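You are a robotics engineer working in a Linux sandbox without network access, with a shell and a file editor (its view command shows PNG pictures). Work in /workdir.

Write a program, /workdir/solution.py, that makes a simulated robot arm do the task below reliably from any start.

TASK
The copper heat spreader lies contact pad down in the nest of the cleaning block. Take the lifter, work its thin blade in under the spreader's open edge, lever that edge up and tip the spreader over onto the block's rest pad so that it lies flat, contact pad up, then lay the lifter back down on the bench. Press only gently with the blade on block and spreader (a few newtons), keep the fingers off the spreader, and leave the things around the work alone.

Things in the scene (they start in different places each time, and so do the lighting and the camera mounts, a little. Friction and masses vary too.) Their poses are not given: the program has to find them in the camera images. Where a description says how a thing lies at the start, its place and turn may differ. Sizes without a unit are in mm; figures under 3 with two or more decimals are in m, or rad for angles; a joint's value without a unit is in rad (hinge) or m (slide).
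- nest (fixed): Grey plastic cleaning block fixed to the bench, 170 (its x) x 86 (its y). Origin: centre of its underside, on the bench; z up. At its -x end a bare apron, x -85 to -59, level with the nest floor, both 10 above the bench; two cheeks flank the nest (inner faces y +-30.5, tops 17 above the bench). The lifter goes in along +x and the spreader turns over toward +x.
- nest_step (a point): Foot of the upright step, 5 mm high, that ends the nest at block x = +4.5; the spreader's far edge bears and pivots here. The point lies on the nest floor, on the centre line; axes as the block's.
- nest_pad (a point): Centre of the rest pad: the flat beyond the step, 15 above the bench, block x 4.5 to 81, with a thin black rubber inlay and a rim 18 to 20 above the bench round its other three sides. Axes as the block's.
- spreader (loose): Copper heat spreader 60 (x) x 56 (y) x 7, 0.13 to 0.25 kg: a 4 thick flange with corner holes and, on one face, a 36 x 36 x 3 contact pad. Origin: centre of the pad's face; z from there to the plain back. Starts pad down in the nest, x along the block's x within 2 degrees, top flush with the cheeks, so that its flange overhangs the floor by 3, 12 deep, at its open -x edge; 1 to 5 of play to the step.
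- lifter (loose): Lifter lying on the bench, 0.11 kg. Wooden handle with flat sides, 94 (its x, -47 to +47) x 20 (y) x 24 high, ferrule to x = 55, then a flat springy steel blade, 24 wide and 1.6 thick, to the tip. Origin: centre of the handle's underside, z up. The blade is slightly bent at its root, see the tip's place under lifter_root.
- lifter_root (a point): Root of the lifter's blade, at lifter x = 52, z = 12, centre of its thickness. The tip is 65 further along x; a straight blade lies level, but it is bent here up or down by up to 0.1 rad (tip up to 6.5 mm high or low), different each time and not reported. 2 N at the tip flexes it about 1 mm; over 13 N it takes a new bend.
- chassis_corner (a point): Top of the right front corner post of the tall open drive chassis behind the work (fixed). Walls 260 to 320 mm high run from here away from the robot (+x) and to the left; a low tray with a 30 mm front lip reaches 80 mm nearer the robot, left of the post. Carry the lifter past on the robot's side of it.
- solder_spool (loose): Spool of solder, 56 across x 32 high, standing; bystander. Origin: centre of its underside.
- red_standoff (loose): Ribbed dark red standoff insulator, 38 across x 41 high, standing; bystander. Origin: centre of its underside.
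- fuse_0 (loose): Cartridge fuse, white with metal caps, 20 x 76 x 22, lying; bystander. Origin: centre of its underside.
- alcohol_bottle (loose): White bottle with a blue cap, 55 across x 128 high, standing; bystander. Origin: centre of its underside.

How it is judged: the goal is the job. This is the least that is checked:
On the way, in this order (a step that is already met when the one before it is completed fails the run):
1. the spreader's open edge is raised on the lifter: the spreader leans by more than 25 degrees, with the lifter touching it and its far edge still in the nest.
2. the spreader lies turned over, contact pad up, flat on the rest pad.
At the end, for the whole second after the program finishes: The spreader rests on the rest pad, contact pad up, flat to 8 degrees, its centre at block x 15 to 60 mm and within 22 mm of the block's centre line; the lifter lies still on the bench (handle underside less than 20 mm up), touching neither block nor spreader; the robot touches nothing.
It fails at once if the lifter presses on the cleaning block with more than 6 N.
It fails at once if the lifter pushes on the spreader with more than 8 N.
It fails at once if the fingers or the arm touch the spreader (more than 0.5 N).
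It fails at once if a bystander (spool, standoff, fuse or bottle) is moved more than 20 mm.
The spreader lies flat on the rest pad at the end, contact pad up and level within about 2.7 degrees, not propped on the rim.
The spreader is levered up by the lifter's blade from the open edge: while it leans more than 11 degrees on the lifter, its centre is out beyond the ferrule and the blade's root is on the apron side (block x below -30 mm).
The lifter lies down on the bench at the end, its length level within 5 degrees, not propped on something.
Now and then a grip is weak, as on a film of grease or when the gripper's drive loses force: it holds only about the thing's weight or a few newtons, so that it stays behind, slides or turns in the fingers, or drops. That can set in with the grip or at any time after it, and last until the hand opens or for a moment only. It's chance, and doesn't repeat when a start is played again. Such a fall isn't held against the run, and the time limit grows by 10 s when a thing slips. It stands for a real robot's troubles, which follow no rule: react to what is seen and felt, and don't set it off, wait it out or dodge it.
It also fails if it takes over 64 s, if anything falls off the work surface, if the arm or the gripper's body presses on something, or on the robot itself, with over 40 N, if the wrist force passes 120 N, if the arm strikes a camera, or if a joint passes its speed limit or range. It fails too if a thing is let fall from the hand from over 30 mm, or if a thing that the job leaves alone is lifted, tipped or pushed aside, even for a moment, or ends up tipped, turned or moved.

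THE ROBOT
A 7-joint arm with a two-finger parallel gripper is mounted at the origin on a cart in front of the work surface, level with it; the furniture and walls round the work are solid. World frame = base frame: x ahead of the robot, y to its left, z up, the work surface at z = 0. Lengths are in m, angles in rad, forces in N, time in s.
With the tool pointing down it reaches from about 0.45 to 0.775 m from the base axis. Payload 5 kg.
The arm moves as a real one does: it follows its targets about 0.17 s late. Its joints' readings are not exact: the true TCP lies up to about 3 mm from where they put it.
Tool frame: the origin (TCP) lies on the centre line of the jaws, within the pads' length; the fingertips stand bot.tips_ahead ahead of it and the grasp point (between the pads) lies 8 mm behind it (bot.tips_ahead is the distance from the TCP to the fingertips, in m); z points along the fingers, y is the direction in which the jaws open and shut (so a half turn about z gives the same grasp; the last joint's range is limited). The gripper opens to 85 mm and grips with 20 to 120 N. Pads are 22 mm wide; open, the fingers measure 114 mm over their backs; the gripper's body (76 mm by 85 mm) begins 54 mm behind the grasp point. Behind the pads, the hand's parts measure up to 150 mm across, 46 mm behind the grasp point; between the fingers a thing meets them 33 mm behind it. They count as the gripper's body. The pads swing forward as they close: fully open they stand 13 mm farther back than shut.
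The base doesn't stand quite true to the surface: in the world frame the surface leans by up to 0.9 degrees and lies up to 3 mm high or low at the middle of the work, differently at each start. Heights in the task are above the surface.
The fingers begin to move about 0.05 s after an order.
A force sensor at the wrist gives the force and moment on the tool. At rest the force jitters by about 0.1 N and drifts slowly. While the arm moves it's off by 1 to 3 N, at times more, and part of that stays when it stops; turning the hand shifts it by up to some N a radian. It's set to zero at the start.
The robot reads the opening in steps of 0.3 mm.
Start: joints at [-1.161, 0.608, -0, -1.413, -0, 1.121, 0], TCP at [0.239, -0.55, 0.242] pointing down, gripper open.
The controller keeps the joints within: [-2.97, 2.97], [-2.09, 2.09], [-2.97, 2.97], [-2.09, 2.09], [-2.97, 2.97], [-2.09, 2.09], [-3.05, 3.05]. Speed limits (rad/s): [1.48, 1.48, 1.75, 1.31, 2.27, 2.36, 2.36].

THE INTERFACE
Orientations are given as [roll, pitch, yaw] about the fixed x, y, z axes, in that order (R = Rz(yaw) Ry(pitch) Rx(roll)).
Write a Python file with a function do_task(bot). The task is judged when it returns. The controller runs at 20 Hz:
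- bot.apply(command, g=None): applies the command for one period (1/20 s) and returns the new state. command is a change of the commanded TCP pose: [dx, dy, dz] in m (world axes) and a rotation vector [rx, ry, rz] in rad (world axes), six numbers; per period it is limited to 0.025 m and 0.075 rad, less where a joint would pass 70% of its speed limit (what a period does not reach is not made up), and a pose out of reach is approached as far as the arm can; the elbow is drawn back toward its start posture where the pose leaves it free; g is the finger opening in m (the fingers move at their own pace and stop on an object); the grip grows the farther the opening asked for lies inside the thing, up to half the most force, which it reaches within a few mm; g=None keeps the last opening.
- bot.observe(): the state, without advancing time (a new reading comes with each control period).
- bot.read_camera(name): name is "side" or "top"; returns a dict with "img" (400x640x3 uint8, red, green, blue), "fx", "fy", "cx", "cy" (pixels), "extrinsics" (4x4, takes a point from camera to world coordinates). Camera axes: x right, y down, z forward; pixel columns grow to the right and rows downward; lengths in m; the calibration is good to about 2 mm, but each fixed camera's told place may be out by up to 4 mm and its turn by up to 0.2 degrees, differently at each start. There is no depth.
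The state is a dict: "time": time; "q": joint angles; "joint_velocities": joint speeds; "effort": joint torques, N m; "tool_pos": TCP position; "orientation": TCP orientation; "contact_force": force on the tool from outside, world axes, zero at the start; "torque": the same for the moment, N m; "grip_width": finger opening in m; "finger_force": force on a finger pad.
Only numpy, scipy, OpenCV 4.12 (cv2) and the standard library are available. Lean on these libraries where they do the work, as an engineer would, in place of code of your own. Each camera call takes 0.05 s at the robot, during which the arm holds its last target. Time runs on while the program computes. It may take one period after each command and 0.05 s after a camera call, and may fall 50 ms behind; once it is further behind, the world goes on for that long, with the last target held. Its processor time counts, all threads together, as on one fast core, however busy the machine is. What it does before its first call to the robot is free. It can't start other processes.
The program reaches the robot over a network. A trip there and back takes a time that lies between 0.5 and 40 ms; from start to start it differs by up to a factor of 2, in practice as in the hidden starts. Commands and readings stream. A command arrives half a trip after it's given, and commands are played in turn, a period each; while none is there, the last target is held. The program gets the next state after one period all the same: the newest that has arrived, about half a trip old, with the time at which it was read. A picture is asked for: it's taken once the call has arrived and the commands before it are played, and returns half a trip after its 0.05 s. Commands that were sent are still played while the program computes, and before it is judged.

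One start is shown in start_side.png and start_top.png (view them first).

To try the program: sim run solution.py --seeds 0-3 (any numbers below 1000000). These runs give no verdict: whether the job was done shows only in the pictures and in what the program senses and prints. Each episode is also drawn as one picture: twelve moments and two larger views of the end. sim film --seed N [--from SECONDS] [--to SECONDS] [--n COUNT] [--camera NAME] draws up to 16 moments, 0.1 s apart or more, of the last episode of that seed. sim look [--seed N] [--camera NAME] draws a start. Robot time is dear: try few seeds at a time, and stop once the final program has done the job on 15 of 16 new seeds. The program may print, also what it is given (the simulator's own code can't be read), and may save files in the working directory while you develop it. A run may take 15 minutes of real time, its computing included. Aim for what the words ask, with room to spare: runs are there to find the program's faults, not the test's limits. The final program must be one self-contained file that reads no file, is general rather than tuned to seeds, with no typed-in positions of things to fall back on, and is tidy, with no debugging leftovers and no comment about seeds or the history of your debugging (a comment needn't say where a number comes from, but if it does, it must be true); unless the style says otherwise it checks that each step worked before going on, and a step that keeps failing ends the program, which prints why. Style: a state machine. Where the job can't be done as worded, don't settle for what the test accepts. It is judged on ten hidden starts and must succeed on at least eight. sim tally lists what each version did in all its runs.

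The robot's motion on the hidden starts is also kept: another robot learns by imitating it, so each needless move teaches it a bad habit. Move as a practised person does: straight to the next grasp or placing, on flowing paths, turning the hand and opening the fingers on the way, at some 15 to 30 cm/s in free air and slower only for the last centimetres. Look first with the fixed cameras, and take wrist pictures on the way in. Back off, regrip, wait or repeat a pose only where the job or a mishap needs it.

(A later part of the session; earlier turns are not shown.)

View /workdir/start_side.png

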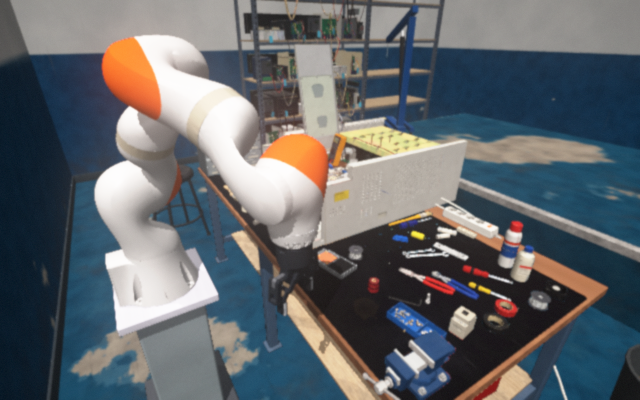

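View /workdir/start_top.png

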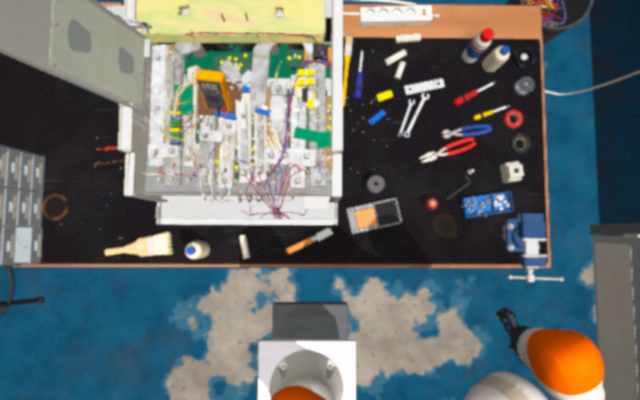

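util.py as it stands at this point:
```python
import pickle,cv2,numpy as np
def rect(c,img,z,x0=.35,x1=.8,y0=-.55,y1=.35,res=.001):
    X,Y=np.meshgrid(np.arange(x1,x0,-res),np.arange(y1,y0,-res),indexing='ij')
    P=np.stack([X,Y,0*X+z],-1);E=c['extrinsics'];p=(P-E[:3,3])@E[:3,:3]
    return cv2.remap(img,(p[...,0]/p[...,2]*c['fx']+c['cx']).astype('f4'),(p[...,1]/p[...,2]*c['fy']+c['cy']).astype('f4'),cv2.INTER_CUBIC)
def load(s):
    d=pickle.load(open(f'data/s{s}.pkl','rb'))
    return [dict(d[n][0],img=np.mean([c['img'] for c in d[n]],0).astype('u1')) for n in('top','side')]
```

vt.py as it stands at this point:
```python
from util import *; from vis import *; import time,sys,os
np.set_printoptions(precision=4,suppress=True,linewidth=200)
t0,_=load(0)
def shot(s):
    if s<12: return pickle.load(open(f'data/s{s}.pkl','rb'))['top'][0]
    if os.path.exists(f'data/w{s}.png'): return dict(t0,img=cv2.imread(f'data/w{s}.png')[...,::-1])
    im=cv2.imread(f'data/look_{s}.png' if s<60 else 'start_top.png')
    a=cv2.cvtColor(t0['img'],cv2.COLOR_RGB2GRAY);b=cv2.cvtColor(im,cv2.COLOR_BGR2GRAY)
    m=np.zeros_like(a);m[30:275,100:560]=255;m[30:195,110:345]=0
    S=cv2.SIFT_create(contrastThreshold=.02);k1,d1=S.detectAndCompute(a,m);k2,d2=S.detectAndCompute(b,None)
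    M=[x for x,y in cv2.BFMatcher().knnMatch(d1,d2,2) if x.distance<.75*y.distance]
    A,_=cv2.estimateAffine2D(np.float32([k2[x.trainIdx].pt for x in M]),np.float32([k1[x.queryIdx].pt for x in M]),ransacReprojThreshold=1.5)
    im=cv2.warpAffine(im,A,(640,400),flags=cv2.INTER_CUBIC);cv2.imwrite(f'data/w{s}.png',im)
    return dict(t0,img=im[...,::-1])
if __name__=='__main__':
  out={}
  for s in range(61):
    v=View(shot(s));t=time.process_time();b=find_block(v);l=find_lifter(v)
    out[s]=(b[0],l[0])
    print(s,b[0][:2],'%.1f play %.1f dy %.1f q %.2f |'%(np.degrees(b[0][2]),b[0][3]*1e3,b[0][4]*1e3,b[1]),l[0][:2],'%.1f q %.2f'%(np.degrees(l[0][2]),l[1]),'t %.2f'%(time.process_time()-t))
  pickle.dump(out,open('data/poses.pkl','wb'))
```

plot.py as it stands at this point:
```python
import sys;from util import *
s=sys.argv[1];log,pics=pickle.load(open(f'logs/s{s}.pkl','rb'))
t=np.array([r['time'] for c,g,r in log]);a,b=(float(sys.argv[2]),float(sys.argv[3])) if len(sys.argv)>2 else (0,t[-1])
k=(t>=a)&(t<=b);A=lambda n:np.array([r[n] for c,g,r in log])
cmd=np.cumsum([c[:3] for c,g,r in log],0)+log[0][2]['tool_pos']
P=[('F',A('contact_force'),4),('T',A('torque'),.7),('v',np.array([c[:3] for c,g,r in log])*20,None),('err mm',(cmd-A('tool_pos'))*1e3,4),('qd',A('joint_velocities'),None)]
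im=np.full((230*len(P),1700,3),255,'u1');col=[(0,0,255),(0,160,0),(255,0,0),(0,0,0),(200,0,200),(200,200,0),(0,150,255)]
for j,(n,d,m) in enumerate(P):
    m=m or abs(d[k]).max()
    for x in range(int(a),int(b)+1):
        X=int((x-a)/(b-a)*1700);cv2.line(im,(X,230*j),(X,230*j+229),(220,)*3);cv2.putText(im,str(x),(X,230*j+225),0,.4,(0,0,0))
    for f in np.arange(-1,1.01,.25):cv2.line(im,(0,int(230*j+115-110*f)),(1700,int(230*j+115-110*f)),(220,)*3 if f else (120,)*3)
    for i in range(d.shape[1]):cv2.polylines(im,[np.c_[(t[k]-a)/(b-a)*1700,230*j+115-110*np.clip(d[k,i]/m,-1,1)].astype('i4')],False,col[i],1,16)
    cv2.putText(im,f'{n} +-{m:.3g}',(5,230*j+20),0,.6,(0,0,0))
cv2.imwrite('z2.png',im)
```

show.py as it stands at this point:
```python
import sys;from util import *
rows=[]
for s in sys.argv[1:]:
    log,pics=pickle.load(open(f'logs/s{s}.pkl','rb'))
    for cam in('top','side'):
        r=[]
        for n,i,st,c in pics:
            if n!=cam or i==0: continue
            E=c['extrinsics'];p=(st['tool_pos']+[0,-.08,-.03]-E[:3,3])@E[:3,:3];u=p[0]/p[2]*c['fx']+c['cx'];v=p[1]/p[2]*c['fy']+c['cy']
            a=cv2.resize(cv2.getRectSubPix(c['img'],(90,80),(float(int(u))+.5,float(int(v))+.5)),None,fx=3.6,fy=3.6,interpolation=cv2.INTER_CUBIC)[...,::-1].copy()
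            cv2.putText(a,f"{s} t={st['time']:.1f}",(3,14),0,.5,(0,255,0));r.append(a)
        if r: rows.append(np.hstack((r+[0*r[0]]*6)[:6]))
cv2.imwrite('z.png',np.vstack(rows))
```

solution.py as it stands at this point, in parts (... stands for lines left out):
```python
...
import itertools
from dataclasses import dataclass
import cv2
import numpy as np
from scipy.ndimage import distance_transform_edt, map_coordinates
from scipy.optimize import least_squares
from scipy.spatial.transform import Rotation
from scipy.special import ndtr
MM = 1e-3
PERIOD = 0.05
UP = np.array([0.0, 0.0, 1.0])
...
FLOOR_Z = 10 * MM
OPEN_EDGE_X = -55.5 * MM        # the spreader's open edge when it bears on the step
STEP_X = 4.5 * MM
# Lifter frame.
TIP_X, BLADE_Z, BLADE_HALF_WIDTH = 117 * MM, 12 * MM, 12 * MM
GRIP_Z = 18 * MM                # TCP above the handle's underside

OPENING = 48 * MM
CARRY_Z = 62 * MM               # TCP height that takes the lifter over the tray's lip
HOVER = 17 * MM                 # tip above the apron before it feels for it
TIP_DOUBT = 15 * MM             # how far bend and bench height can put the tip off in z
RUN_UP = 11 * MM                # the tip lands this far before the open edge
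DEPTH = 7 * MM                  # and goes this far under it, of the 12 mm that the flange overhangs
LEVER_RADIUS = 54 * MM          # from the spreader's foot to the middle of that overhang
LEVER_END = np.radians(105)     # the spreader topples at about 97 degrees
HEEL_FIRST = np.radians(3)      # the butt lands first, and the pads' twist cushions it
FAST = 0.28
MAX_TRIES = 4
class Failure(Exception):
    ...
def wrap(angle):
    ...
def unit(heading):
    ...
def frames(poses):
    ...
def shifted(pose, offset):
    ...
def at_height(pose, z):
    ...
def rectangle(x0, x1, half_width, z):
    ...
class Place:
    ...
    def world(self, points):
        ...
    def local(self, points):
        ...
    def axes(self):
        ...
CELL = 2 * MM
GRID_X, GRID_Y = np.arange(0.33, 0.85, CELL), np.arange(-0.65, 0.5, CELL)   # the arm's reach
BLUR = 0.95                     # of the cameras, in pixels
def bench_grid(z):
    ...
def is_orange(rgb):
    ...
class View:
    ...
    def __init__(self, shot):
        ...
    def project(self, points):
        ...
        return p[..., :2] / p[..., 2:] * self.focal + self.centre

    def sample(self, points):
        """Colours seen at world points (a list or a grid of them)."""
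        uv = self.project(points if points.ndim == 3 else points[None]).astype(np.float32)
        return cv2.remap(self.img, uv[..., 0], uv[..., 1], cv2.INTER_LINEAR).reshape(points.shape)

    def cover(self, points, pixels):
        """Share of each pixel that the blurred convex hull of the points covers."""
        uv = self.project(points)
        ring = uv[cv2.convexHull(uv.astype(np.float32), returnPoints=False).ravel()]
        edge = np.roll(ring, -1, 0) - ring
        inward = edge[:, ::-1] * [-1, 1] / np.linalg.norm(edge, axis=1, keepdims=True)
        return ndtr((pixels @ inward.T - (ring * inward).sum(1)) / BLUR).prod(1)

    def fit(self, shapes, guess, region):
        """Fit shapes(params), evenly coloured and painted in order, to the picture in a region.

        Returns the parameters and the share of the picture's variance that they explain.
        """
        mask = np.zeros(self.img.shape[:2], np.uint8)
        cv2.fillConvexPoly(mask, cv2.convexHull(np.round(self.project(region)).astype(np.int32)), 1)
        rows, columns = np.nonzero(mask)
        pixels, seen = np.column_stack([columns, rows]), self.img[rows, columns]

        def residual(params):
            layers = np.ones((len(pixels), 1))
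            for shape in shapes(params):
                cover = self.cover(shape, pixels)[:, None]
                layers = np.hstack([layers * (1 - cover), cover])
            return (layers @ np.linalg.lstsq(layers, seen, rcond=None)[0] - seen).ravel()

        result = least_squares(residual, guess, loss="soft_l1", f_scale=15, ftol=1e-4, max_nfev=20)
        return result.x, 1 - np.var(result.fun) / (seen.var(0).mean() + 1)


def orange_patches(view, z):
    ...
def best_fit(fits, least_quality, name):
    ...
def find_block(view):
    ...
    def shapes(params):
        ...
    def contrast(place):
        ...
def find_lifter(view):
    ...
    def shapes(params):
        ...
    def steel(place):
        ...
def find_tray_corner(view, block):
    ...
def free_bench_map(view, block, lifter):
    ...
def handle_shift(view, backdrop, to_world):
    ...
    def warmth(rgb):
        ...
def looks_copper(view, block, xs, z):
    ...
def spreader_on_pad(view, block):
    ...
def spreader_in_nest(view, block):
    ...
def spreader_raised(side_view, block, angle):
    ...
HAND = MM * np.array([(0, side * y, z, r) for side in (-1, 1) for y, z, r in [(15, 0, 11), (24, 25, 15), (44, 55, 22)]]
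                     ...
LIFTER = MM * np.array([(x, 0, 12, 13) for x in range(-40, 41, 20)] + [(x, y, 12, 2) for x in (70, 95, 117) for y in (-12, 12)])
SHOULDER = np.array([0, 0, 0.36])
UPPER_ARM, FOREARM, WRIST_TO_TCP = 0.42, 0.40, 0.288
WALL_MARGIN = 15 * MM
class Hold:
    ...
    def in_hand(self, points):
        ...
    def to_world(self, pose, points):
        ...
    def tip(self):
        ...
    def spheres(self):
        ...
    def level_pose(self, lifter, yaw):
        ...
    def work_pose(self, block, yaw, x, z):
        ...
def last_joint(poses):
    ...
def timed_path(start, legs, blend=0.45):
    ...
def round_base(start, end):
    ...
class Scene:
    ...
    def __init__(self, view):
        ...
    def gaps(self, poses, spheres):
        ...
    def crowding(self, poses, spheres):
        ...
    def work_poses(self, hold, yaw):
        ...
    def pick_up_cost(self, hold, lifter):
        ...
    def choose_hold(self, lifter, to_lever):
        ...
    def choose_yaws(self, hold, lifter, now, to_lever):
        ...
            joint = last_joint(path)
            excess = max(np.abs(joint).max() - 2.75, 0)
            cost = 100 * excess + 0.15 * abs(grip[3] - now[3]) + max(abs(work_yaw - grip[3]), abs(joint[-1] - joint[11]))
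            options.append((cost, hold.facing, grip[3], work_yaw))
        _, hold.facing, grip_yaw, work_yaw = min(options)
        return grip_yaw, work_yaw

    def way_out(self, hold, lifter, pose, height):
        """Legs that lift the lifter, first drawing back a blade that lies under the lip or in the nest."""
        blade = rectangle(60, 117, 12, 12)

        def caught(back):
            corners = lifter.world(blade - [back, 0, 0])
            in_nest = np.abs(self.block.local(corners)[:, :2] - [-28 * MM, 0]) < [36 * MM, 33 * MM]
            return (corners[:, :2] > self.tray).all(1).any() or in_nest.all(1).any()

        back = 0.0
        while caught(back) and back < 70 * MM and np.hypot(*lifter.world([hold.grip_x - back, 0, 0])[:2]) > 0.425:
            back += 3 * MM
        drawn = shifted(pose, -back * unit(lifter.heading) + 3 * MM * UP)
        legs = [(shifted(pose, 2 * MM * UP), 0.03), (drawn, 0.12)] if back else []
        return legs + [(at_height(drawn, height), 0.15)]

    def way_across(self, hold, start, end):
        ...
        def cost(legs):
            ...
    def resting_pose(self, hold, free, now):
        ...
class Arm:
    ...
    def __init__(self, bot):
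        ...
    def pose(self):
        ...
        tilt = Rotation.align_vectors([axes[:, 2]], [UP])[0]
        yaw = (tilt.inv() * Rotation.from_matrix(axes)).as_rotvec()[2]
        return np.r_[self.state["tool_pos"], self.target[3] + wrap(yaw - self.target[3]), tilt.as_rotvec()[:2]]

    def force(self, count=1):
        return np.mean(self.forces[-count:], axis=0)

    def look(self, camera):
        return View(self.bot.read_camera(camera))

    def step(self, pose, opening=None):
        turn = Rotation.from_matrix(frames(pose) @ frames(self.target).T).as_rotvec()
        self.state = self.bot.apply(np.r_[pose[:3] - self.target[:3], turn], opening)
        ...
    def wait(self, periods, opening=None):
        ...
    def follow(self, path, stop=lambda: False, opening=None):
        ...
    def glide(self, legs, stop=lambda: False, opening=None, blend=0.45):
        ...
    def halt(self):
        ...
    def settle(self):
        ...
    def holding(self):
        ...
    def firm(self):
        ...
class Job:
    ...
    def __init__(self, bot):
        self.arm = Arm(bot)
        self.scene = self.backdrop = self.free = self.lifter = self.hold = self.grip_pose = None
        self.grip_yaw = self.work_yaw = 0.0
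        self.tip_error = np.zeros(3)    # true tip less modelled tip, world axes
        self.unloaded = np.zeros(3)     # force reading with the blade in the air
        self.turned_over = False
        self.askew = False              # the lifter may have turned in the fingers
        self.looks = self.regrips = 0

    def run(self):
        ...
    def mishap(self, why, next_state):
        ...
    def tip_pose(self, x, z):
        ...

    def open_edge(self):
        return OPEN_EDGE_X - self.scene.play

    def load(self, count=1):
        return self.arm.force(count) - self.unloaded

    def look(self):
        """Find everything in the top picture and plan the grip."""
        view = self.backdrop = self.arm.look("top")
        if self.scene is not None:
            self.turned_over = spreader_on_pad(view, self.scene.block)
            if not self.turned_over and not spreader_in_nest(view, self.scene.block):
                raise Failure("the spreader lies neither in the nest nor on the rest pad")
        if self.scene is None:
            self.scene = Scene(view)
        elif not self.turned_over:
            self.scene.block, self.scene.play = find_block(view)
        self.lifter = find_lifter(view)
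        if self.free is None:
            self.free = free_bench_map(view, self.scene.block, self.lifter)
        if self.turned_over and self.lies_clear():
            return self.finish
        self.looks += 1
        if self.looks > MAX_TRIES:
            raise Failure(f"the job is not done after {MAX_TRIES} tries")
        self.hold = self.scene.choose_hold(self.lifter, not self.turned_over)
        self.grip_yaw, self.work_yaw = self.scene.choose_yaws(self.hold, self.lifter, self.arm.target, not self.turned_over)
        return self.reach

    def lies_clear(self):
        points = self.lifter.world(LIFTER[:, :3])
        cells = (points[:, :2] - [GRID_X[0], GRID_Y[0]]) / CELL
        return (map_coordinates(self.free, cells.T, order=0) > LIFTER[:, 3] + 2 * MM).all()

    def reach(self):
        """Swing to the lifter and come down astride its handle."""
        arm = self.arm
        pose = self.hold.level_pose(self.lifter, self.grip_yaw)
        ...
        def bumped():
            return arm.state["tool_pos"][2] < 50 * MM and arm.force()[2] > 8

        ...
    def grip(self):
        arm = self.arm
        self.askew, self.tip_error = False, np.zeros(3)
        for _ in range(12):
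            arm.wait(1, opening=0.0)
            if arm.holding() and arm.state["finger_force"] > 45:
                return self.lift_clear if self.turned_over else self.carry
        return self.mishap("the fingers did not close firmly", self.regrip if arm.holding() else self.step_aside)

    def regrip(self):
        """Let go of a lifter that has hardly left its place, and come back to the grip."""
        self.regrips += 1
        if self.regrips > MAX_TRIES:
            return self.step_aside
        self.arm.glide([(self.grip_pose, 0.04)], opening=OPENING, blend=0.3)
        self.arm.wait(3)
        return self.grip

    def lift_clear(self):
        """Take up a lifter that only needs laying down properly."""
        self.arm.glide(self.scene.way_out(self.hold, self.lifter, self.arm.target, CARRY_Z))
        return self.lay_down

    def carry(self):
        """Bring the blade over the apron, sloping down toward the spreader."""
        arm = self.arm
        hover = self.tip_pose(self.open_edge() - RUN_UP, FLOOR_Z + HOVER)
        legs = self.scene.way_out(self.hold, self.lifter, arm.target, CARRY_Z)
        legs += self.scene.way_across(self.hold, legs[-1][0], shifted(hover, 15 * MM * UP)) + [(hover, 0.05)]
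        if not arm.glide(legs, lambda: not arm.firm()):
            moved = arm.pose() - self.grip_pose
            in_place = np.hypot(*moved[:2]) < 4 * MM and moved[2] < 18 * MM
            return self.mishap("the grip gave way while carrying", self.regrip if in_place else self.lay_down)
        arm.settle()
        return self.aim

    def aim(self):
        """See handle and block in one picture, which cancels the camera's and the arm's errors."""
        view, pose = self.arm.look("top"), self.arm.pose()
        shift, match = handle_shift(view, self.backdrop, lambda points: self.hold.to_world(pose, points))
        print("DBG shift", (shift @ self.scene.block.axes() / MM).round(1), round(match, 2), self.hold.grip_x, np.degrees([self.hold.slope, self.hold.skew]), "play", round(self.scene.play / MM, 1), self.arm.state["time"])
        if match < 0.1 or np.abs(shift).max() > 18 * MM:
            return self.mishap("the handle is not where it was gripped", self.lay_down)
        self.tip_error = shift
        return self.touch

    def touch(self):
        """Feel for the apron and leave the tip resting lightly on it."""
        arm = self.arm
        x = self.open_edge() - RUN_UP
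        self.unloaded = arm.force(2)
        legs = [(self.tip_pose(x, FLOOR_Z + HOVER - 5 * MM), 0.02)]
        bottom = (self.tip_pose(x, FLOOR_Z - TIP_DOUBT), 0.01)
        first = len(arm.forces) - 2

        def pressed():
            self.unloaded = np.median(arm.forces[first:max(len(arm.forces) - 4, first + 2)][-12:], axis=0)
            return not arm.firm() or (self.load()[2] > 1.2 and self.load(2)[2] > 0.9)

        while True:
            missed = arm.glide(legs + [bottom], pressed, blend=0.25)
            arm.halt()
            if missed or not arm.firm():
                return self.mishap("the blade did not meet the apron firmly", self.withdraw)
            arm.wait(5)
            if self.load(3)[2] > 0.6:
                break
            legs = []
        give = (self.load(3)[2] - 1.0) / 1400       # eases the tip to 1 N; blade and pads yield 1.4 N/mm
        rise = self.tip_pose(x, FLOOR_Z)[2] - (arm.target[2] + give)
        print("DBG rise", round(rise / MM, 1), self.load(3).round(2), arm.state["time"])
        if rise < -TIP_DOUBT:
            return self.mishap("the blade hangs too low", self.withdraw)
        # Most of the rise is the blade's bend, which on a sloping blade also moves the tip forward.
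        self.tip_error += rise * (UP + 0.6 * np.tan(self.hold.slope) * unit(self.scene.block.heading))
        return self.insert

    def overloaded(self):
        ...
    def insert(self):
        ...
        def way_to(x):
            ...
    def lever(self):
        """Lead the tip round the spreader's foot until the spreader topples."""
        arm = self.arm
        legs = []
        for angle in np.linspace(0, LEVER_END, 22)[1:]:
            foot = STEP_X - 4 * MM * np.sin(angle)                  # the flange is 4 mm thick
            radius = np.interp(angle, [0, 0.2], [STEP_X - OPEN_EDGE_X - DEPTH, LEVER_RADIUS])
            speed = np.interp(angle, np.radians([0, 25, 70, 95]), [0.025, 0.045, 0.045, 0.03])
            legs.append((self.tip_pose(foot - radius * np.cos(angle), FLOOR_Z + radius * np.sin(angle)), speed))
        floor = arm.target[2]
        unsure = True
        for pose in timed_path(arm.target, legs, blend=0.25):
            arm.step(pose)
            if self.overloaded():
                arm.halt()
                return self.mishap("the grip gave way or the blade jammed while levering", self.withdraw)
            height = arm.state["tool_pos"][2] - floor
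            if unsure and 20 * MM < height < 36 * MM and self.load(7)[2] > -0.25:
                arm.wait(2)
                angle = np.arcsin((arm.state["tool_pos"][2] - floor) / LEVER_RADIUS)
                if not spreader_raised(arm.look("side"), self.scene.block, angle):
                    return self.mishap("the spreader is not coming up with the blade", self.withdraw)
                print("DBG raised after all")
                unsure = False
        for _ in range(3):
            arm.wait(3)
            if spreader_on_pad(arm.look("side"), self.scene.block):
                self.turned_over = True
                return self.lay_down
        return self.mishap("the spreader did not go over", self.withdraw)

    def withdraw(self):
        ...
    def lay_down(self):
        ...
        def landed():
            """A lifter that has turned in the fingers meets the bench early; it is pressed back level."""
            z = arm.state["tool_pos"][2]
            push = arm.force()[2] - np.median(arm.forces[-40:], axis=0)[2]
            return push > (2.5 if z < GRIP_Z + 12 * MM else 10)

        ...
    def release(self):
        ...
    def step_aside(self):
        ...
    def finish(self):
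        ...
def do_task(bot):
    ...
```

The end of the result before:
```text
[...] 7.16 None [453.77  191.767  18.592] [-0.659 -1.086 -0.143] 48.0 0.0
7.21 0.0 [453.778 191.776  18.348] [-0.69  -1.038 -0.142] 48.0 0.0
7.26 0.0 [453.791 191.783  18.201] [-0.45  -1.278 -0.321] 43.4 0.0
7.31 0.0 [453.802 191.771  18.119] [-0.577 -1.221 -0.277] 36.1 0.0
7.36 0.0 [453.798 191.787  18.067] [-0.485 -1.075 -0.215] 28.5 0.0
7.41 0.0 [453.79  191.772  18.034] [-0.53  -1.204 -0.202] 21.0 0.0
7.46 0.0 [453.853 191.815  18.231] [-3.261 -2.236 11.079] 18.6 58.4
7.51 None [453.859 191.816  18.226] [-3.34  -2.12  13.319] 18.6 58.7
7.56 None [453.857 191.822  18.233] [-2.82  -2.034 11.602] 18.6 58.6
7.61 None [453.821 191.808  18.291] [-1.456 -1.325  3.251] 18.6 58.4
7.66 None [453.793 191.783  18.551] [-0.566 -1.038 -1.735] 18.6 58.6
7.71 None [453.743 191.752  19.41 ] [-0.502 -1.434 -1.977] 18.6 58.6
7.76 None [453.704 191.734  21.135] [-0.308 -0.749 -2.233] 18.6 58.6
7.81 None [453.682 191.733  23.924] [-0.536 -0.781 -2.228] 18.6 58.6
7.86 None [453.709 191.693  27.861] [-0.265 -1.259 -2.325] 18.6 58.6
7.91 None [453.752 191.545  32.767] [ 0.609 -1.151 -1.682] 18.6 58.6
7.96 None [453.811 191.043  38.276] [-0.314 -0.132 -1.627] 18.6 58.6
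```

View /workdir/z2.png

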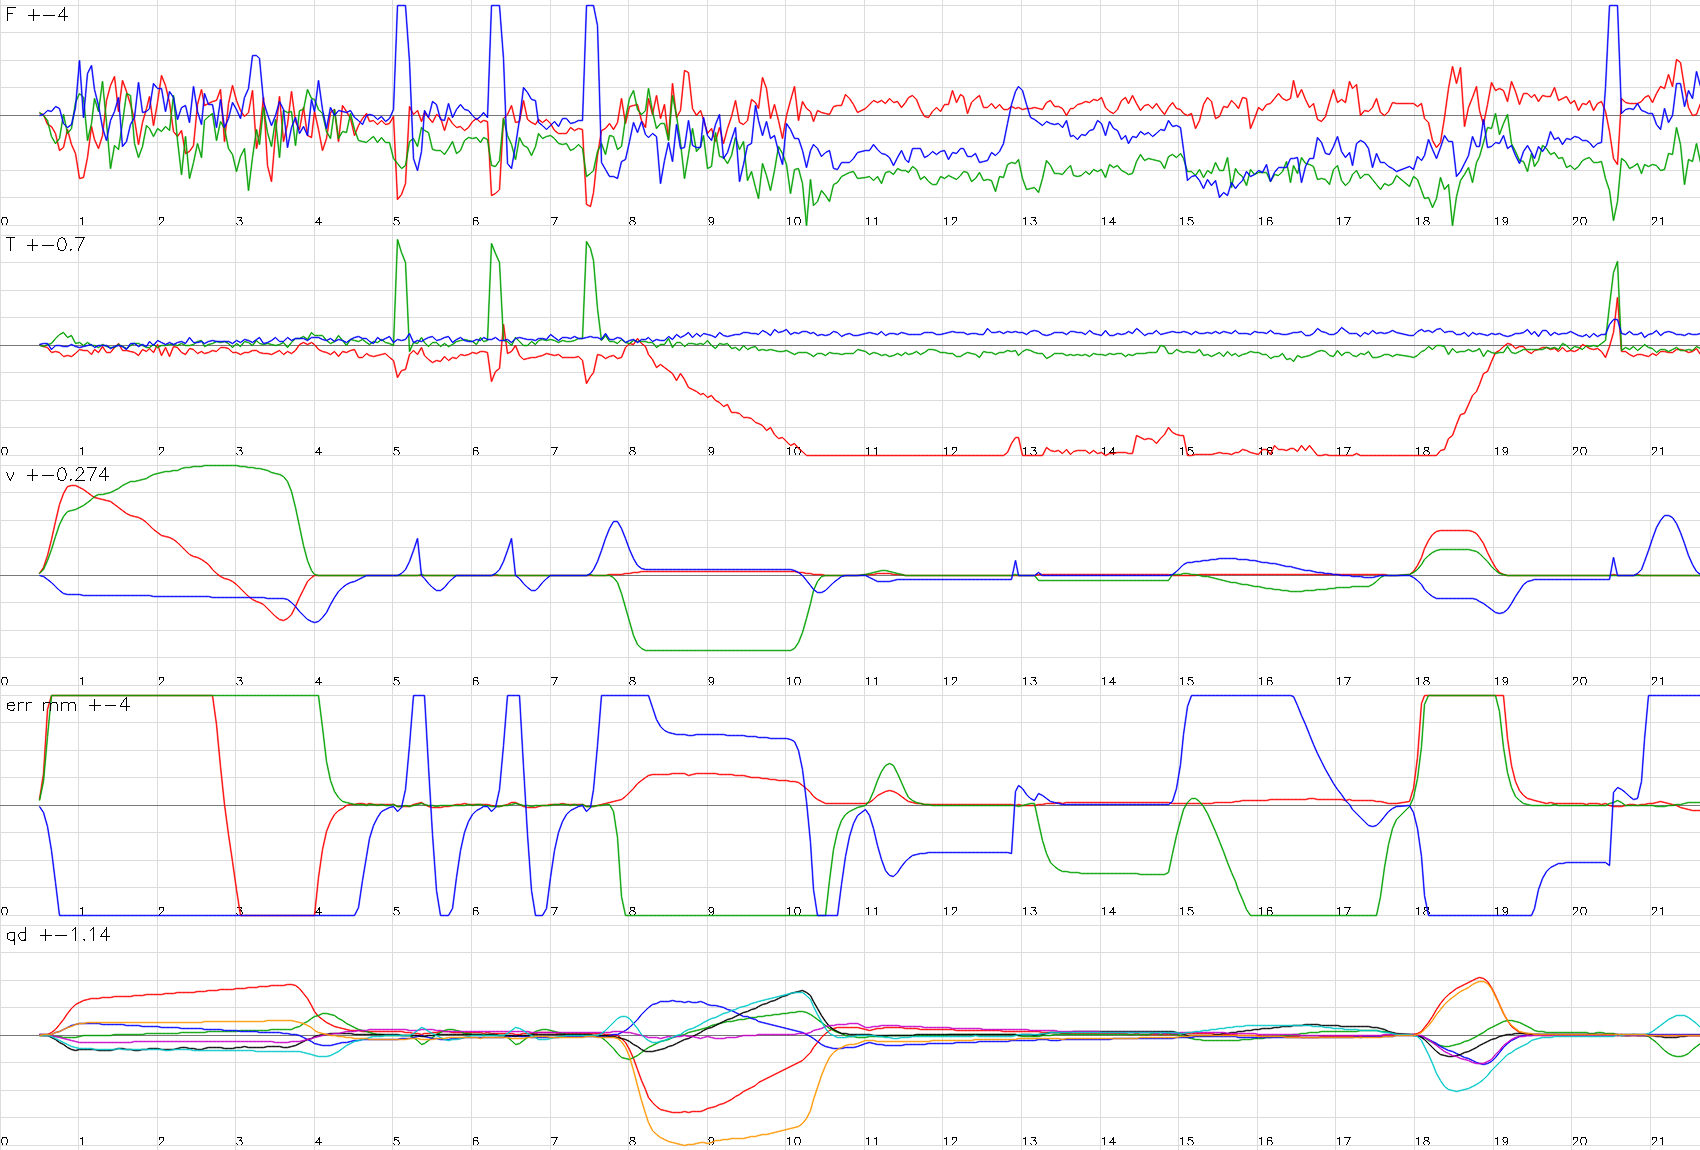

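```bash
cd /workdir; python3 - <<'E'
t=open('solution.py').read()
a="if unsure and 20 * MM < height < 36 * MM and self.load(7)[2] > -0.25:"
assert a in t
t=t.replace(a,"if unsure and 20 * MM < height < 33 * MM and self.load(10)[2] > -0.2:")
open('solution.py','w').write(t)
E
cat > emu.sh <<'E'
#!/bin/bash
# emu.sh tag seed state delay duration g hide
cat solution.py > _e$1.py; cat >> _e$1.py <<P

_T={'n':0,'on':None,'done':False}
_orig=getattr(Job,'$3')
def _hook(self):
    if _T['on'] is None: _T['on']=_T['n']+$4
    return _orig(self)
setattr(Job,'$3',_hook)
_step=Arm.step
def _s(self,pose,opening=None):
    _T['n']+=1;weak=False
    if _T['on'] is not None and not _T['done'] and _T['n']>=_T['on']:
        if opening: _T['done']=True
        elif _T['n']>=_T['on']+$5: _T['done']=True;opening=0.0
        else:
            weak=True;ff=_T.get('ff',60)
            if 'g' not in _T: print('EMU on',self.state['time']);_T['g']=$6
            elif $6<.021 and _T['n']>_T['on']+4: _T['g']+=np.clip((ff-3.5)*1e-5,-3e-5,1e-4)
            opening=_T['g']
    _step(self,pose,opening)
    _T['ff']=self.state['finger_force']
    if $7 and _T['on'] is not None and _T['n']>=_T['on'] and (weak or _T['n']<_T['on']+$5+4): self.state=dict(self.state,finger_force=58.)
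Arm.step=_s
P
cat wrap.py >> _e$1.py; sim run _e$1.py --seeds $2 > e$1.log 2>&1; mv $(grep -o '/workdir/logs/r_.*pkl' e$1.log) logs/s$1.pkl; echo "== $*"; grep -v LOG e$1.log
E
chmod +x emu.sh
./emu.sh A 0 carry 25 999 .0198 0 > oA & ./emu.sh B 2 insert 5 999 .0198 1 > oB & ./emu.sh C 4 lever 14 16 .0198 1 > oC & ./emu.sh D 10 lever 12 6 .026 0 > oD; wait; cat oA oB oC oD
```

```text
== A 0 carry 25 999 .0198 0
seed 0: ran (28.08 s, 0.55 s of it while the program computed)
  peaks (forces smoothed over 0.04 s; joint_speed as a share of its limit): {'wrist_N': 14.82, 'joint_speed': 0.64}
  printed:
    EMU on 5.45
    5.5 s: the grip gave way while carrying
    DBG laid [ 490.4 -138.4   17.2] [-0.1 -0.5  2.7] 8.35
    13.8 s: the grip gave way while carrying
    DBG shift [-0.3  3.   0. ] 0.95 0.015 [26.  0.] play 2.2 16.75
    DBG rise -1.9 [-0.14 -0.61  1.92] 18.7667
    DBG met 0.3 over -2.8
    DBG laid [ 449.3 -288.7   19.6] [-0.8 -2.7  9.4] 25.525
    26.6 s: the spreader lies on the rest pad and the lifter on the bench
seed 0 drawn, picture: /workdir/pics/film_34_0.png
1 run
== B 2 insert 5 999 .0198 1
seed 2: ran (41.43 s, 0.78 s of it while the program computed)
  peaks (forces smoothed over 0.04 s; joint_speed as a share of its limit): {'wrist_N': 13.18, 'joint_speed': 0.67}
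  printed:
    DBG shift [2.8 4.1 0. ] 0.86 0.015 [26.  0.] play 2.1 7.7333
    DBG rise 6.4 [-0.09 -0.35  2.03] 10.6417
    EMU on 10.8417
    DBG met -0.6 over -3.1
    13.1 s: the spreader is not coming up with the blade
    DBG laid [ 483.6 -145.3   14.9] [-2.1 -0.   9.3] 17.9083
    23.3 s: the grip gave way while carrying
    23.3 s: the lifter is no longer in the hand
    DBG shift [-1.3  3.9  0. ] 1.02 0.015 [26.  0.] play 1.5 29.7
    DBG rise 4.6 [-0.22 -0.09  1.57] 32.3583
    DBG met 1.7 over -1.9
    DBG laid [ 612.8 -271.2   19.9] [-0.9 -1.6  5.3] 38.9667
    40.1 s: the spreader lies on the rest pad and the lifter on the bench
seed 2 drawn, picture: /workdir/pics/film_32_2.png
1 run
== C 4 lever 14 16 .0198 1
seed 4: ran (38.52 s, 0.69 s of it while the program computed)
  peaks (forces smoothed over 0.04 s; joint_speed as a share of its limit): {'wrist_N': 15.77, 'joint_speed': 0.44}
  printed:
    DBG shift [-0.6 -5.1  0. ] 0.92 0.015 [26.  0.] play 2.9 8.125
    DBG rise 1.1 [-0.41 -0.28  1.71] 10.4917
    DBG met -2.9 over -4.4
    EMU on 12.4917
    15.2 s: the spreader did not go over
    DBG laid [ 581.2 -200.    29.7] [-0.   1.5  4.1] 20.1333
    DBG shift [ 1.3 -3.9  0. ] 0.89 0.015 [26.  0.] play 1.5 27.425
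    DBG rise -0.7 [-0.18 -0.21  1.91] 29.5917
    DBG met -2.0 over -2.8
    DBG laid [ 613.1 -302.2   20.4] [-1.9 -0.2  9.3] 36.1083
    37.2 s: the spreader lies on the rest pad and the lifter on the bench
seed 4 drawn, picture: /workdir/pics/film_33_4.png
1 run
== D 10 lever 12 6 .026 0
seed 10: ran (41.53 s, 0.76 s of it while the program computed)
  peaks (forces smoothed over 0.04 s; joint_speed as a share of its limit): {'wrist_N': 13.88, 'joint_speed': 0.56}
  printed:
    DBG shift [-0.  1.  0.] 0.86 0.015 [26.  0.] play 2.8 8.5667
    DBG rise 4.6 [-0.11 -0.32  1.76] 11.1833
    DBG met -1.3 over -3.9
    EMU on 13.0833
    13.2 s: the grip gave way or the blade jammed while levering
    13.6 s: the lifter is no longer in the hand
    DBG shift [3.8 4.1 0. ] 0.03 0.015 [26.  0.] play 1.5 20.15
    20.1 s: the handle is not where it was gripped
    DBG laid [469.8 -95.1  21.6] [-0.  -2.9 10.2] 22.9667
    DBG shift [2.  1.1 0. ] 0.82 0.015 [26.  0.] play 1.5 29.9833
    DBG rise 1.2 [ 0.23 -0.57  1.31] 32.25
    DBG met 1.9 over -1.7
    DBG laid [ 584.5 -226.7   18.7] [-0.6 -2.1 10.2] 39.0583
    40.2 s: the spreader lies on the rest pad and the lifter on the bench
seed 10 drawn, picture: /workdir/pics/film_31_10.png
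1 run
```

```bash
cd /workdir; python3 - <<'E'
from util import *
rows=[]
for s in 'BCD':
    log,pics=pickle.load(open(f'logs/s{s}.pkl','rb'));r=[]
    for n,i,st,c in pics:
        if n=='top': a=rect(c,c['img'],.015,.36,.68,-.48,.0,.0013)[:240,:360]
        else: a=cv2.resize(c['img'][220:320,270:420],(360,240),interpolation=cv2.INTER_CUBIC)
        a=a[...,::-1].copy();cv2.putText(a,f"{s} t={st['time']:.1f}",(3,14),0,.5,(0,255,0));r.append(a)
    r=(r+[0*r[0]]*10)[:10];rows+=[np.hstack(r[:5]),np.hstack(r[5:])]
cv2.imwrite('z.png',np.vstack(rows))
E
python3 plot.py C 11 23
```

View /workdir/z.png

View /workdir/z2.png

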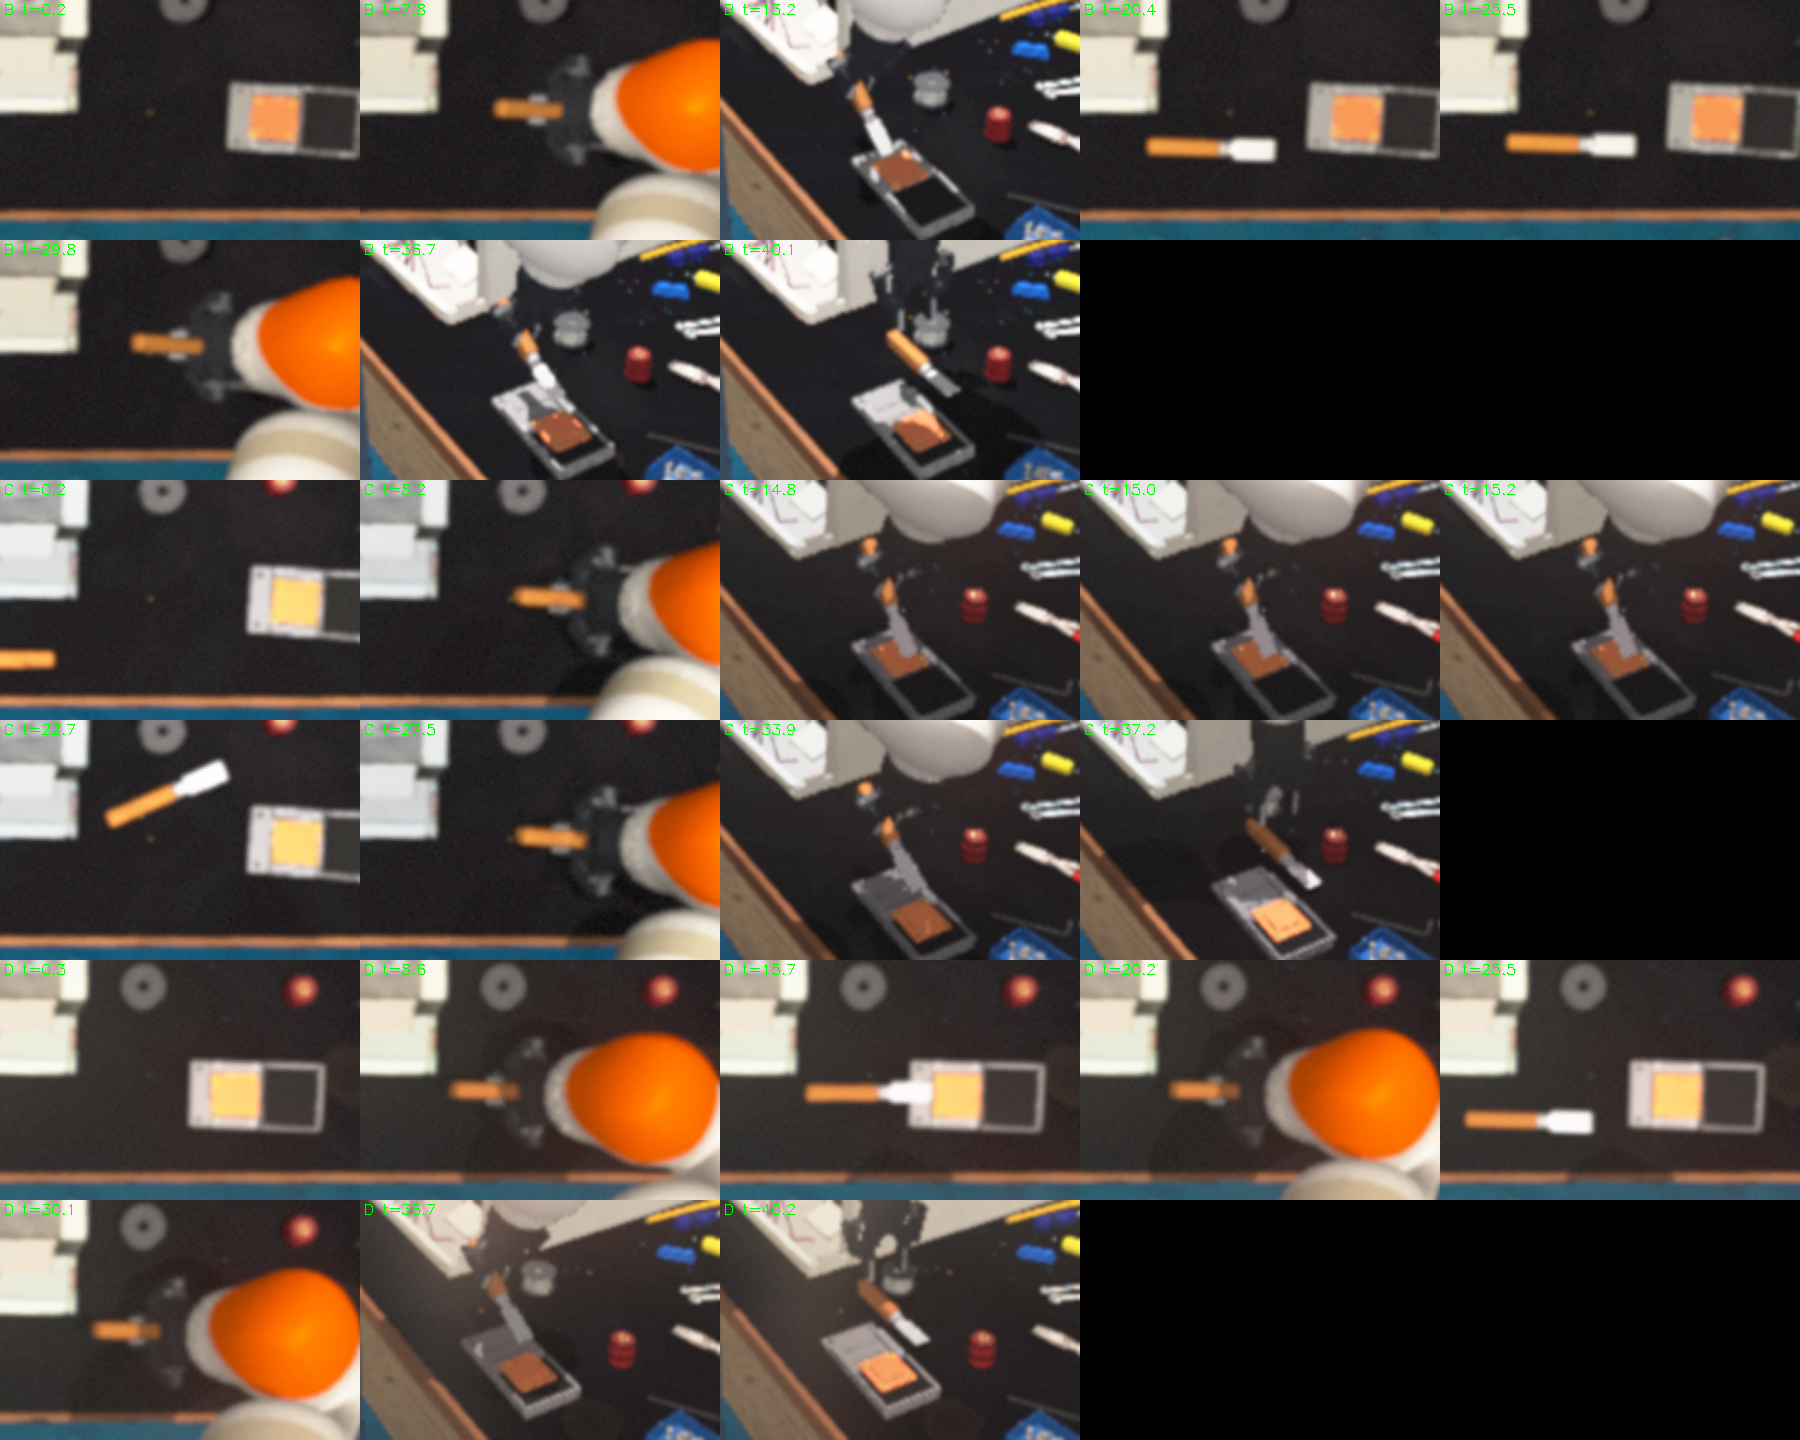

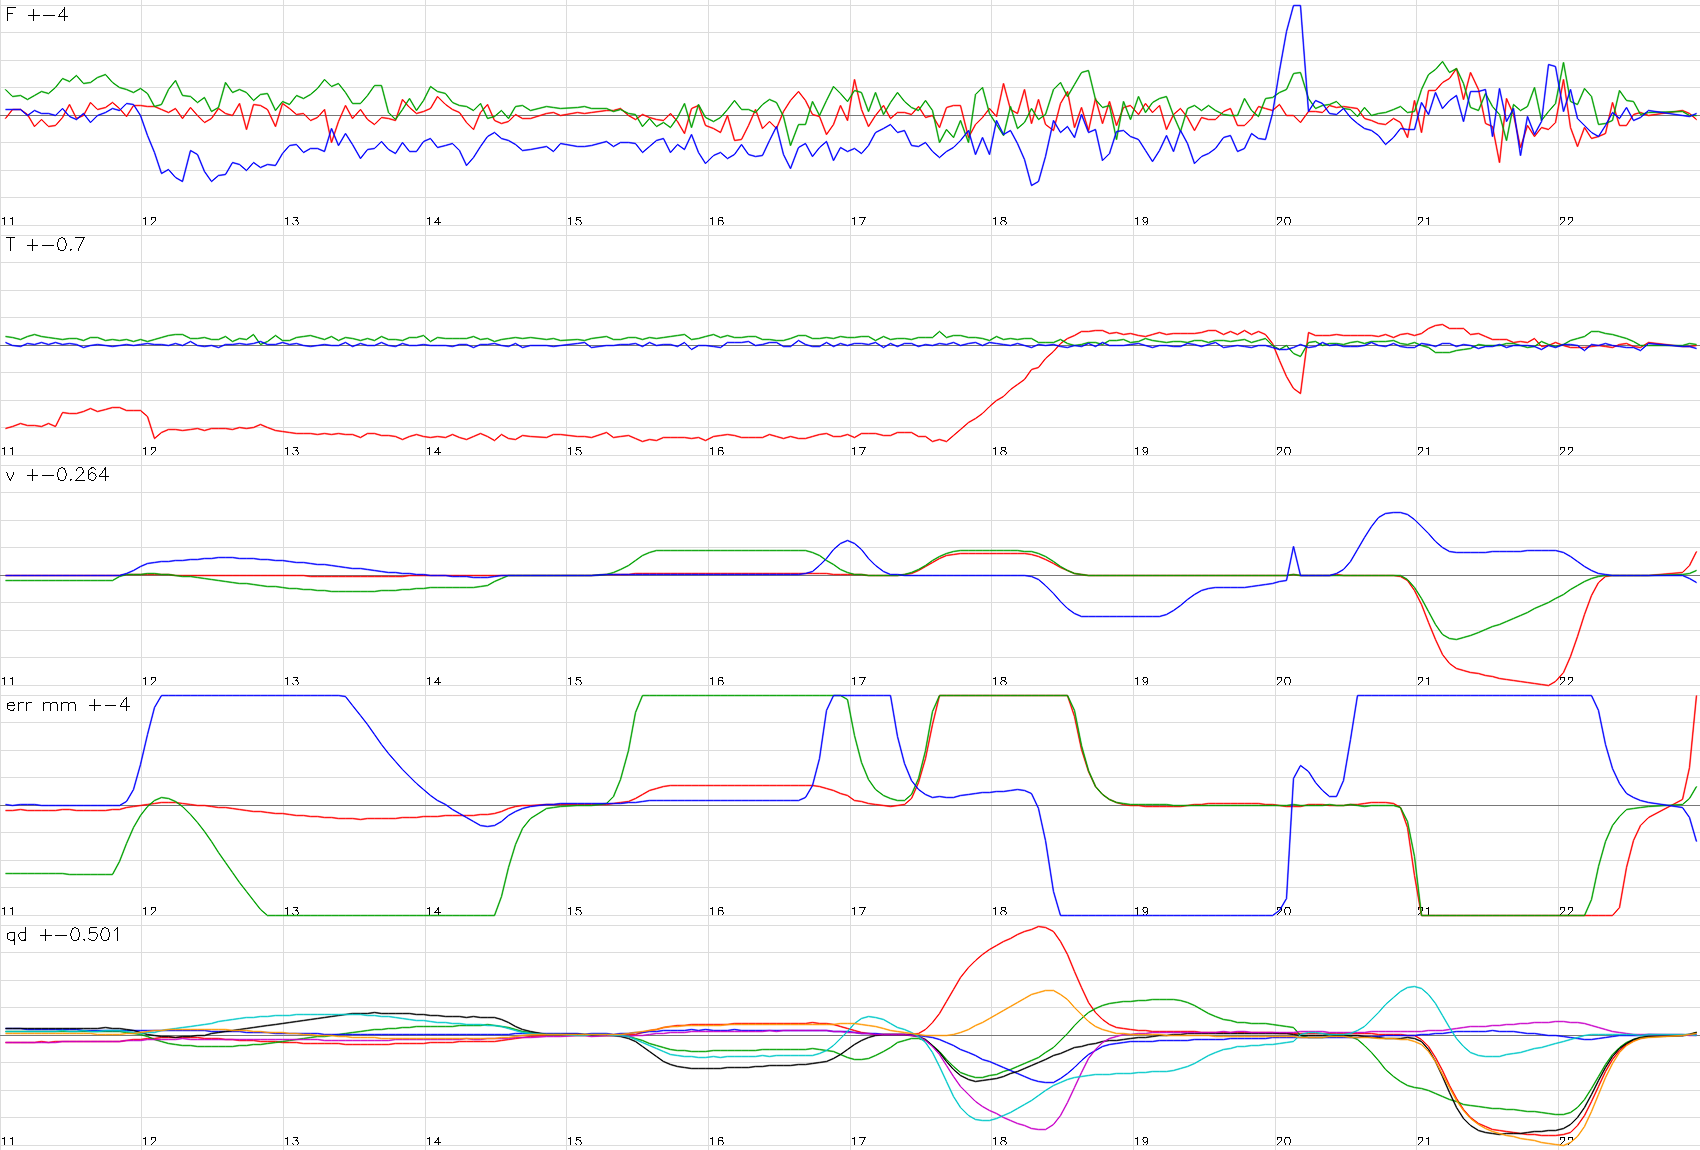

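```bash
cd /workdir; python3 - <<'E'
t=open('solution.py').read()
def rep(a,b):
    global t
    assert t.count(a)==1,a
    t=t.replace(a,b)
def between(a,b,new):
    global t
    i=t.index(a);j=t.index(b,i);t=t[:i]+new+t[j:]
rep('''    def cover(self, points, pixels):''','''    def mask(self, points):
        """The pixels within the convex hull of world points."""
        hull = cv2.convexHull(np.round(self.project(points)).astype(np.int32))
        return cv2.fillConvexPoly(np.zeros(self.img.shape[:2], np.uint8), hull, 1) > 0

    def cover(self, points, pixels):''')
between("        mask = np.zeros(self.img.shape[:2], np.uint8)\n","        pixels, seen =","        rows, columns = np.nonzero(self.mask(region))\n")
between("    def look(self):\n        \"\"\"Find every","    def lies_clear",'''    def look(self):
        """Find everything in the top picture and plan the grip."""
        view = self.arm.look("top")
        if self.scene is None:
            self.scene = Scene(view)
        elif self.turned_over or spreader_on_pad(view, self.scene.block):
            self.turned_over = True
        elif spreader_in_nest(view, self.scene.block):
            self.scene.block, self.scene.play = find_block(view)
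        else:
            raise Failure("the spreader lies neither in the nest nor on the rest pad")
        self.lifter = find_lifter(view)
        if self.free is None:
            self.free = free_bench_map(view, self.scene.block, self.lifter)
        view.img[view.mask(self.lifter.world(rectangle(-56, 56, 19, 15)))] = 0
        self.backdrop = view
        if self.turned_over and self.lies_clear():
            return self.finish
        self.tries += 1
        if self.tries > MAX_TRIES:
            raise Failure(f"the job is not done after {MAX_TRIES} tries")
        to_lever = not self.turned_over
        self.hold = self.scene.choose_hold(self.lifter, to_lever)
        self.grip_yaw, self.work_yaw = self.scene.choose_yaws(self.hold, self.lifter, self.arm.target, to_lever)
        return self.reach

''')
rep("self.looks = self.regrips","self.tries = self.regrips")
rep('''                return self.lift_clear if self.turned_over else self.carry
        return self.mishap("the fingers did not close firmly", self.regrip if arm.holding() else self.step_aside)
''','''                break
        else:
            return self.mishap("the fingers did not close firmly", self.regrip if arm.holding() else self.step_aside)
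        if self.turned_over:
            return self.lift_clear
        if arm.state["grip_width"] > 21.5 * MM:
            arm.wait(6, OPENING)
            arm.glide([(at_height(arm.target, 80 * MM), 0.15)])
            raise Failure("the lifter has rolled onto its side, so its blade stands on edge")
        return self.carry
''')
rep("self.arm.glide(self.scene.way_out(self.hold, self.lifter, self.arm.target, CARRY_Z))","self.arm.glide([(at_height(self.arm.target, CARRY_Z), 0.15)])")
rep("def way_out(self, hold, lifter, pose, height):","def way_out(self, hold, lifter, pose):")
rep("at_height(drawn, height)","at_height(drawn, CARRY_Z)")
rep("self.scene.way_out(self.hold, self.lifter, arm.target, CARRY_Z)","self.scene.way_out(self.hold, self.lifter, arm.target)")
rep('''"""See handle and block in one picture, which cancels the camera's and the arm's errors."""''','''"""Find the held handle with the camera that found the block, so that the camera's error cancels."""''')
rep("TIP_DOUBT = 15 * MM  ","TIP_DOUBT = 18 * MM  ")
rep("if rise < -TIP_DOUBT:","if rise < 2 * MM - HOVER:")
rep("arm.force()[2] > 8","arm.extra_lift() > 6")
rep('''            z = arm.state["tool_pos"][2]
            push = arm.force()[2] - np.median(arm.forces[-40:], axis=0)[2]
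            return push > (2.5 if z < GRIP_Z + 12 * MM else 10)
''','''            return arm.extra_lift() > (2.5 if arm.state["tool_pos"][2] < GRIP_Z + 12 * MM else 10)
''')
rep('''    def look(self, camera):''','''    def extra_lift(self):
        """Upward force on the hand beyond that of the last two seconds."""
        return self.forces[-1][2] - np.median(self.forces[-40:], axis=0)[2]

    def look(self, camera):''')
open('solution.py','w').write(t)
E
cat > mar.py <<'E'
from vt import shot
from solution import *
import solution
R=[]
for s in range(61):
    v=View(shot(s));S=Scene(v);l=find_lifter(v);free=free_bench_map(v,S.block,l)
    c=np.median(v.sample(S.block.world(rectangle(-45,-15,15,17))),0);h=np.median(v.sample(l.world(rectangle(-30,30,3,22))),0)
    tr=np.median(v.sample(np.array([[S.tray[0]+a,S.tray[1]+b,.02] for a in(.01,.03) for b in(.02,.04)])),0).mean()
    P=l.world(MM*np.array([[15+x,y,0] for x in(-11,11) for y in(-31,31)]));P=P[P[:,0]<S.tray[0]-.035];P=P[P[:,0]>.44]
    fr=map_coordinates(free,((P[:,:2]-[GRID_X[0],GRID_Y[0]])/CELL).T,order=0).min() if len(P) else 1
    R.append([s,c[0]-c[2]-.3*c[0]-12,c[0]-c[1],(c[1]-c[2])/(c[0]-c[2]),h[0]-h[2]-.3*h[0]-12,h[0]-h[2],tr,fr*1e3])
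R=np.array(R);np.set_printoptions(precision=2,suppress=True,linewidth=200)
for j,n in enumerate(['cu margin','cu r-g','cu hue','wood margin','wood warmth','tray','finger free'],1):
    k=np.argsort(R[:,j])[:4];print(n,R[k,j],R[k,0])
E
python3 mar.py
./emu.sh E 7 lay_down 2 6 .026 0 > oA & ./emu.sh F 13 lever 22 30 .0198 1 > oB & ./emu.sh G 16 touch 5 999 .0198 1 > oC & ./emu.sh H 14 carry 22 6 .026 0 > oD; wait; cat oA oB oC oD
```

```text
cu margin [14.06 19.66 24.24 28.45] [32. 24. 15.  6.]
cu r-g [17.77 20.73 21.17 25.11] [15. 32.  5.  6.]
cu hue [0.38 0.41 0.42 0.43] [44. 25. 45.  2.]
wood margin [33.87 60.12 60.91 61.05] [20. 41. 42.  6.]
wood warmth [ 85.41 137.9  139.97 140.24] [20. 41. 23.  3.]
tray [222.78 223.22 225.76 226.74] [ 6. 54. 42. 36.]
finger free [20. 30. 32. 34.] [24. 53. 51. 12.]
== E 7 lay_down 2 6 .026 0
seed 7: ran (18.96 s, 0.44 s of it while the program computed)
  peaks (forces smoothed over 0.04 s; joint_speed as a share of its limit): {'wrist_N': 14.66, 'joint_speed': 0.58}
  printed:
    DBG shift [4. 3. 0.] 0.86 0.015 [26. 20.] play 3.5 7.75
    DBG rise 2.4 [ 0.08 -0.1   1.32] 10.2167
    DBG met 6.5 over -2.6
    EMU on 15.0833
    15.6 s: the lifter slid out of the fingers
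    Stopped: the lifter is not to be seen.
seed 7 drawn, picture: /workdir/pics/film_37_7.png
1 run
== F 13 lever 22 30 .0198 1
seed 13: ran (21.24 s, 0.59 s of it while the program computed)
  peaks (forces smoothed over 0.04 s; joint_speed as a share of its limit): {'wrist_N': 14.21, 'joint_speed': 0.63}
  printed:
    4.9 s: the grip gave way while carrying
    6.1 s: the grip gave way while carrying
    DBG shift [-4.   1.2  0. ] 1.09 0.015 [26.  0.] play 4.5 9.6
    DBG rise -2.0 [-0.37 -0.32  1.71] 11.6167
    DBG met 2.5 over -4.7
    EMU on 14.4667
    DBG laid [ 569.1 -304.2   18.3] [-0.6 -1.3  7.8] 18.775
    19.9 s: the spreader lies on the rest pad and the lifter on the bench
seed 13 drawn, picture: /workdir/pics/film_38_13.png
1 run
== G 16 touch 5 999 .0198 1
seed 16: ran (32.36 s, 0.47 s of it while the program computed)
  peaks (forces smoothed over 0.04 s; joint_speed as a share of its limit): {'wrist_N': 38.91, 'joint_speed': 0.43}
  printed:
    DBG shift [9.1 1.4 0. ] 0.85 0.0 [26. 40.] play 2.2 7.6667
    EMU on 7.9333
    11.5 s: the blade did not meet the apron firmly
    DBG laid [463.7 -77.2  27.2] [-1.9  0.   8.8] 14.5333
    DBG shift [ 3.7 -4.3  0. ] 1.15 0.0 [26. 40.] play 2.3 21.6083
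    DBG rise -9.4 [0.3  0.09 1.53] 22.925
    DBG met 2.5 over -2.5
    DBG laid [ 471.1 -180.    21.5] [-7.8  5.3 44.1] 29.9417
    31.0 s: the spreader lies on the rest pad and the lifter on the bench
seed 16 drawn, picture: /workdir/pics/film_36_16.png
1 run
== H 14 carry 22 6 .026 0
seed 14: ran (11.63 s, 1.47 s of it while the program computed)
  peaks (forces smoothed over 0.04 s; joint_speed as a share of its limit): {'wrist_N': 16.2, 'joint_speed': 0.62}
  printed:
    EMU on 6.1917
    6.3 s: the grip gave way while carrying
    6.6 s: the lifter slid out of the fingers
    Stopped: the block with the spreader in its nest is not to be seen.
seed 14 drawn, picture: /workdir/pics/film_35_14.png
1 run
```

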